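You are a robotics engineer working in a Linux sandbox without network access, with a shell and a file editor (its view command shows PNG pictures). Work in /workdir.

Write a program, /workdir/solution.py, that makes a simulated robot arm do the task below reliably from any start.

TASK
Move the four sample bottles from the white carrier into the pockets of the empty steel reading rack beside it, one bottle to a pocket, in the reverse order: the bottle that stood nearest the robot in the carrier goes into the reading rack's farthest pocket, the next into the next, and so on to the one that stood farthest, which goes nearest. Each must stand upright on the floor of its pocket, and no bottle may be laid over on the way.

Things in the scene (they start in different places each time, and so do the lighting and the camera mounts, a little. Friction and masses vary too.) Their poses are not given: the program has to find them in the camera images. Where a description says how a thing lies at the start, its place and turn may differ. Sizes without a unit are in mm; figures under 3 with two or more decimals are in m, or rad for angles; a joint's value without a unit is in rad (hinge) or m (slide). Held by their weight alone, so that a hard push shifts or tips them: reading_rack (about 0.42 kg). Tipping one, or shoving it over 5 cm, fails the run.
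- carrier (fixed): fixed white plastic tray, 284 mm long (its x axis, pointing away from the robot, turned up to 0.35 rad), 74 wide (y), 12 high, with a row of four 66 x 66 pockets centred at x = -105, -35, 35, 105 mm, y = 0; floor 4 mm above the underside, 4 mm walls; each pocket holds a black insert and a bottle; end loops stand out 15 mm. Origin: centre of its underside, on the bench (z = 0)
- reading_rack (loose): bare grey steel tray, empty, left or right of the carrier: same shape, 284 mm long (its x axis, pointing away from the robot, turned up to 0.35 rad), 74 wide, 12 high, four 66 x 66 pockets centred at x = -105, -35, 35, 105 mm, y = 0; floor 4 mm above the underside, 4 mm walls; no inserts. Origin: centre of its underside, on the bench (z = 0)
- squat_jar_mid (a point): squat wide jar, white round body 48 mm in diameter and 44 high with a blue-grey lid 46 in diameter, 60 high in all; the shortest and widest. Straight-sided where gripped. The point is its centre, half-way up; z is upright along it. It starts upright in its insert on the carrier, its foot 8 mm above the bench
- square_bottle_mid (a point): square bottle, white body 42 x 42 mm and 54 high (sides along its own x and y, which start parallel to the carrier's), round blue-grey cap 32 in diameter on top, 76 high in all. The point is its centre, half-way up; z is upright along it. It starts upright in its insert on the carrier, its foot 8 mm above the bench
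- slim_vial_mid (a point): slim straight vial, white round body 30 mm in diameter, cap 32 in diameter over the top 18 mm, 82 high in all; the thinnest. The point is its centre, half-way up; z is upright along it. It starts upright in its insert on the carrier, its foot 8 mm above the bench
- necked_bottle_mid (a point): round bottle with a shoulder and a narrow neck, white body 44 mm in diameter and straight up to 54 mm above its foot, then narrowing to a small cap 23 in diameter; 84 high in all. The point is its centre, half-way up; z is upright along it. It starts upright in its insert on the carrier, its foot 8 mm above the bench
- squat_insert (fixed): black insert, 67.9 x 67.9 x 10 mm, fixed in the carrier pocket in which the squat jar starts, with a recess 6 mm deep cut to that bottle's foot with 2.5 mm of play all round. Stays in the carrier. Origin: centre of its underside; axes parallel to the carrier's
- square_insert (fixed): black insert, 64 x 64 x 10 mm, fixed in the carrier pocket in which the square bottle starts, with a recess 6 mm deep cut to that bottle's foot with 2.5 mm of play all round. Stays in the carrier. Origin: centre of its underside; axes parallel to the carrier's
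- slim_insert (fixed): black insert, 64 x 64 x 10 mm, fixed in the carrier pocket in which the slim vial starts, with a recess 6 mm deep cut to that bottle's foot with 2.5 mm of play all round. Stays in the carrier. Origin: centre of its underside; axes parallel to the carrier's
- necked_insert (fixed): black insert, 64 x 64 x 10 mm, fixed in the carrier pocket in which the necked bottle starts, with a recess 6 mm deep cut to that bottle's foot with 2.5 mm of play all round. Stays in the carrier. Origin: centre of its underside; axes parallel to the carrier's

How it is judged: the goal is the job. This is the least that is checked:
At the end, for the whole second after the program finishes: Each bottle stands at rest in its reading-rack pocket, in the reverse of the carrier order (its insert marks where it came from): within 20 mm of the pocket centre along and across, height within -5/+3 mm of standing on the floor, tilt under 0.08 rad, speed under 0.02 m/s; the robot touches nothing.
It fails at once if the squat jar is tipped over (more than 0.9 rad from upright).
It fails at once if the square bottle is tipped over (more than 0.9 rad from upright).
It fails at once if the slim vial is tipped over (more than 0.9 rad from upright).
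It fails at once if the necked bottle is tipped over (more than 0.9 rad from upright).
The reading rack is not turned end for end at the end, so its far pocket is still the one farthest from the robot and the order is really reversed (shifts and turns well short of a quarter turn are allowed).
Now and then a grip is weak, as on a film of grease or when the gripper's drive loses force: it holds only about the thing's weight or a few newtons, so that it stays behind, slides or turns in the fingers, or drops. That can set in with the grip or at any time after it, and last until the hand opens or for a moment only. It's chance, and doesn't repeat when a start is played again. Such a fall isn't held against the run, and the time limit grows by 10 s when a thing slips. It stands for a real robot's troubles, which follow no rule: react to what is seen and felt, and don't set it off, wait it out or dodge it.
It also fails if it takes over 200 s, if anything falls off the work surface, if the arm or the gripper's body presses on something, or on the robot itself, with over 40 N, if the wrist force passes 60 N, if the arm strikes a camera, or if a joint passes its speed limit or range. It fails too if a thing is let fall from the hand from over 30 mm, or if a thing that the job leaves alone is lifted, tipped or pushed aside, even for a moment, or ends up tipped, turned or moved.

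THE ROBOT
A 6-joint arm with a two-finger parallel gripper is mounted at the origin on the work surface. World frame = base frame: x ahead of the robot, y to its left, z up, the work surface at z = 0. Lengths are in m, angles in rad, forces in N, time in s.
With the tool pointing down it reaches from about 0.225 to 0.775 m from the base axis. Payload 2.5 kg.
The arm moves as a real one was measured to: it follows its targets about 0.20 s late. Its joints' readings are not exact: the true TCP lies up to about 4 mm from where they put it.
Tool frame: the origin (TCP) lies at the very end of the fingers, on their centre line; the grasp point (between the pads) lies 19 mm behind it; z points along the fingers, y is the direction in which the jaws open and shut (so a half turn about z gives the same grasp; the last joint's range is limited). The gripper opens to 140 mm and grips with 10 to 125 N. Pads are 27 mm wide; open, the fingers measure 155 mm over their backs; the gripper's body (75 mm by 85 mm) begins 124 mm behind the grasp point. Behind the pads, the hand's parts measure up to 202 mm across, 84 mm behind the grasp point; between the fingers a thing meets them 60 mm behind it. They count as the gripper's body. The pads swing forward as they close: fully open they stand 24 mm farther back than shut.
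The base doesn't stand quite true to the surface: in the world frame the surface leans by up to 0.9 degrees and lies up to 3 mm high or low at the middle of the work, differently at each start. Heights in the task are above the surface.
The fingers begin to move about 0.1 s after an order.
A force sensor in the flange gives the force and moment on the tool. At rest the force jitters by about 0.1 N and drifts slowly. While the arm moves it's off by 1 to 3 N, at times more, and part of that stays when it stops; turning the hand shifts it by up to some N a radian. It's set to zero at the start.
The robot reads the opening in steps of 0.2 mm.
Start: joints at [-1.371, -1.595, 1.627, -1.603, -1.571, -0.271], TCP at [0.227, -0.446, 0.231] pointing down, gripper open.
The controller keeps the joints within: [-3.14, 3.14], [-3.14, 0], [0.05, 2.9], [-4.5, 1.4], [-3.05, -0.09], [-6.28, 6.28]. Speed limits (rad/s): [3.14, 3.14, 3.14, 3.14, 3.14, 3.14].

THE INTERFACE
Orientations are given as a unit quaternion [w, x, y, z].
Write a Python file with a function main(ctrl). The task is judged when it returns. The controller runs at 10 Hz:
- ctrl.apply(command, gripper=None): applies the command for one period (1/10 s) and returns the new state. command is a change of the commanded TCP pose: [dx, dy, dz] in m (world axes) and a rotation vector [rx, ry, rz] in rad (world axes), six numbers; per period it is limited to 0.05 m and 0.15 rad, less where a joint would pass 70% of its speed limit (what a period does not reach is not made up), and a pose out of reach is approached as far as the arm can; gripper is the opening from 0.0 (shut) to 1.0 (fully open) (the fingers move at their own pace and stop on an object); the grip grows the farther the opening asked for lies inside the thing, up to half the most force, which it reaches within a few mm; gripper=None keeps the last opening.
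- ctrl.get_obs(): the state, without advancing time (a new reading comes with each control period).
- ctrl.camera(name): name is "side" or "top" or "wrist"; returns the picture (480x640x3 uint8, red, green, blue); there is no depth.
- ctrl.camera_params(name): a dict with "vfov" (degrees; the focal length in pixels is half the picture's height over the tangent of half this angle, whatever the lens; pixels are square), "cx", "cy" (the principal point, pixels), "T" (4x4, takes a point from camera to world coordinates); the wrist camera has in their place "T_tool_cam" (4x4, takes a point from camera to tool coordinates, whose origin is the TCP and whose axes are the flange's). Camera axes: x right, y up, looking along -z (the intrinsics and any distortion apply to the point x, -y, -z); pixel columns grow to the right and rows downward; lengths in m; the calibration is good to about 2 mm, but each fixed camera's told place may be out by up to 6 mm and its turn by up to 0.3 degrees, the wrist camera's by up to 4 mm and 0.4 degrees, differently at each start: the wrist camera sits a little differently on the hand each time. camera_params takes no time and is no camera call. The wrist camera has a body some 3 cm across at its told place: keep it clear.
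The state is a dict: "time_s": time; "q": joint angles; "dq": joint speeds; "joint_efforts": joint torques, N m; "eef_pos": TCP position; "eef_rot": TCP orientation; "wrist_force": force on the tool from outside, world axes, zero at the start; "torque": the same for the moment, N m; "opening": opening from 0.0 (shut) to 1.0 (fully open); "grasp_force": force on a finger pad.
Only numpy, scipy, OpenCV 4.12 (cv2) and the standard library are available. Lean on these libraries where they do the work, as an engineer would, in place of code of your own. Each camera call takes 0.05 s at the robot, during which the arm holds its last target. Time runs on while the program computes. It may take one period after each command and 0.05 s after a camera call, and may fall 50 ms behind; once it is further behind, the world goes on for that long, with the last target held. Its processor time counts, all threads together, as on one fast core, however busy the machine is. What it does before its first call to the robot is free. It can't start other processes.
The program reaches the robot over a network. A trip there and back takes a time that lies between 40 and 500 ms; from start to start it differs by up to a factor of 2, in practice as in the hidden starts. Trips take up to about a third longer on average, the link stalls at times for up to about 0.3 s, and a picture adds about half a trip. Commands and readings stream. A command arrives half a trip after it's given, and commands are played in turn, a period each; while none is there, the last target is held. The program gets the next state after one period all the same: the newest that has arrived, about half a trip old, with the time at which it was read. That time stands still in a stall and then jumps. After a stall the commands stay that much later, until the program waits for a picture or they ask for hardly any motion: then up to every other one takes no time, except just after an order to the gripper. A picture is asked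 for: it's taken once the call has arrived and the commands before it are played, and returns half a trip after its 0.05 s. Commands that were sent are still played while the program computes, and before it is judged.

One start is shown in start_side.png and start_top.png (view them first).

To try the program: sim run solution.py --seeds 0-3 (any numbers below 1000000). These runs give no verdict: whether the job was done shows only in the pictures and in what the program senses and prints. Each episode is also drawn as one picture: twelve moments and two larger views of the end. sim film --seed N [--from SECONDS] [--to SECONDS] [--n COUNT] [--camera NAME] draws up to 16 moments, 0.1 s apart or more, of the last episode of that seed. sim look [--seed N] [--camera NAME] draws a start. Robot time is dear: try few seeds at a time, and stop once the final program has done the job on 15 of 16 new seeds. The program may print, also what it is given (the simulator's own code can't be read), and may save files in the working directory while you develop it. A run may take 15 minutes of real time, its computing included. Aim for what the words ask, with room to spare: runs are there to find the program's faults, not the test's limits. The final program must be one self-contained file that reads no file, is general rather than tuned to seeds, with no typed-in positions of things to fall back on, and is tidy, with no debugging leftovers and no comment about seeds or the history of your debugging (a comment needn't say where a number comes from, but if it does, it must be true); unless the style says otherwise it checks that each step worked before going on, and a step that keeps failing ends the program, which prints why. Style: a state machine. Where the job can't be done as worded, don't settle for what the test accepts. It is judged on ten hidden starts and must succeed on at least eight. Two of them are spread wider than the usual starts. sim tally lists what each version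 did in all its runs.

View /workdir/start_side.png

View /workdir/start_top.png

```bash
cd /workdir; ls -la; sim --help; sim run --help; sim look --help; sim film --help; nproc; python3 -c "import cv2,scipy,numpy;print(cv2.__version__,scipy.__version__,numpy.__version__)"
```

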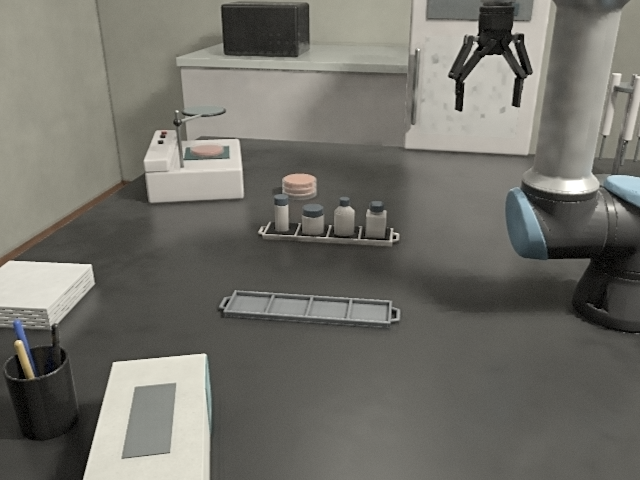

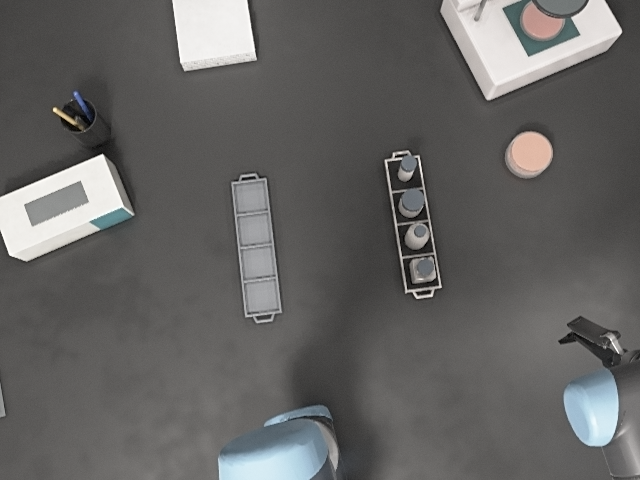

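```text
total 744
drwxr-xr-x  3 agent agent   4096 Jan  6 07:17 .
drwxr-xr-x 23 root  root    4096 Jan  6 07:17 ..
drwxr-xr-x  2 agent agent   4096 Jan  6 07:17 pics
-rw-r--r--  1 agent agent 372412 Jan  1  1970 start_side.png
-rw-r--r--  1 agent agent 373743 Jan  1  1970 start_top.png
usage: sim [-h] {run,look,film,tally} ...

positional arguments:
  {run,look,film,tally}

options:
  -h, --help            show this help message and exit
usage: sim run [-h] [--seeds SEEDS] [--film] program

positional arguments:
  program

options:
  -h, --help     show this help message and exit
  --seeds SEEDS
  --film
usage: sim look [-h] [--seed SEED] [--camera CAMERA]

options:
  -h, --help       show this help message and exit
  --seed SEED
  --camera CAMERA
usage: sim film [-h] [--seed SEED] [--from START] [--to STOP] [--n N]
                [--camera CAMERA]

options:
  -h, --help       show this help message and exit
  --seed SEED
  --from START
  --to STOP
  --n N
  --camera CAMERA
4
4.12.0 1.16.1 2.3.5
```

```bash
cd /workdir; for s in 1 2 3; do sim look --seed $s; done; sim look --seed 1 --camera wrist; ls -la pics; sim tally
```

```text
picture: /workdir/pics/look_1.png
picture: /workdir/pics/look_2.png
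picture: /workdir/pics/look_3.png
picture: /workdir/pics/look_4.png
total 1464
drwxr-xr-x 2 agent agent   4096 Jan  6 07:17 .
drwxr-xr-x 3 agent agent   4096 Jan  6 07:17 ..
-rw-r--r-- 1 agent agent 372338 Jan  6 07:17 look_1.png
-rw-r--r-- 1 agent agent 387825 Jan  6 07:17 look_2.png
-rw-r--r-- 1 agent agent 384216 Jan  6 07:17 look_3.png
-rw-r--r-- 1 agent agent 343794 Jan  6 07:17 look_4.png
no runs yet
```

View /workdir/pics/look_1.png

View /workdir/pics/look_4.png

```bash
cd /workdir; for s in $(seq 1 16); do sim look --seed $s --camera top; done; python3 -c "
import cv2,numpy as np
ims=[cv2.imread(f'pics/look_{i}.png') for i in range(5,21)]
print(ims[0].shape)
cv2.imwrite('m.png',np.vstack([np.hstack([cv2.resize(i,(480,360)) for i in ims[r*4:r*4+4]]) for r in range(4)]))"
```

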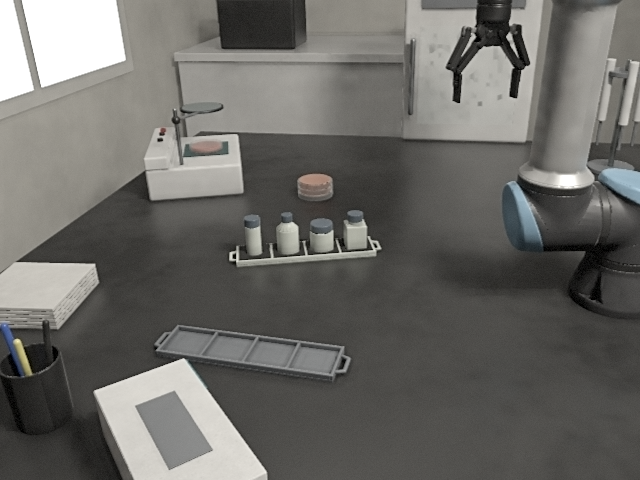

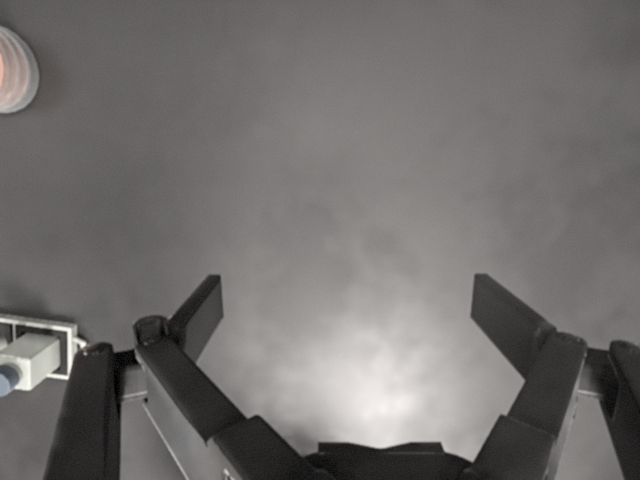

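```text
picture: /workdir/pics/look_5.png
picture: /workdir/pics/look_6.png
picture: /workdir/pics/look_7.png
picture: /workdir/pics/look_8.png
picture: /workdir/pics/look_9.png
picture: /workdir/pics/look_10.png
picture: /workdir/pics/look_11.png
picture: /workdir/pics/look_12.png
picture: /workdir/pics/look_13.png
picture: /workdir/pics/look_14.png
picture: /workdir/pics/look_15.png
picture: /workdir/pics/look_16.png
picture: /workdir/pics/look_17.png
picture: /workdir/pics/look_18.png
picture: /workdir/pics/look_19.png
picture: /workdir/pics/look_20.png
(480, 640, 3)
```

View /workdir/m.png

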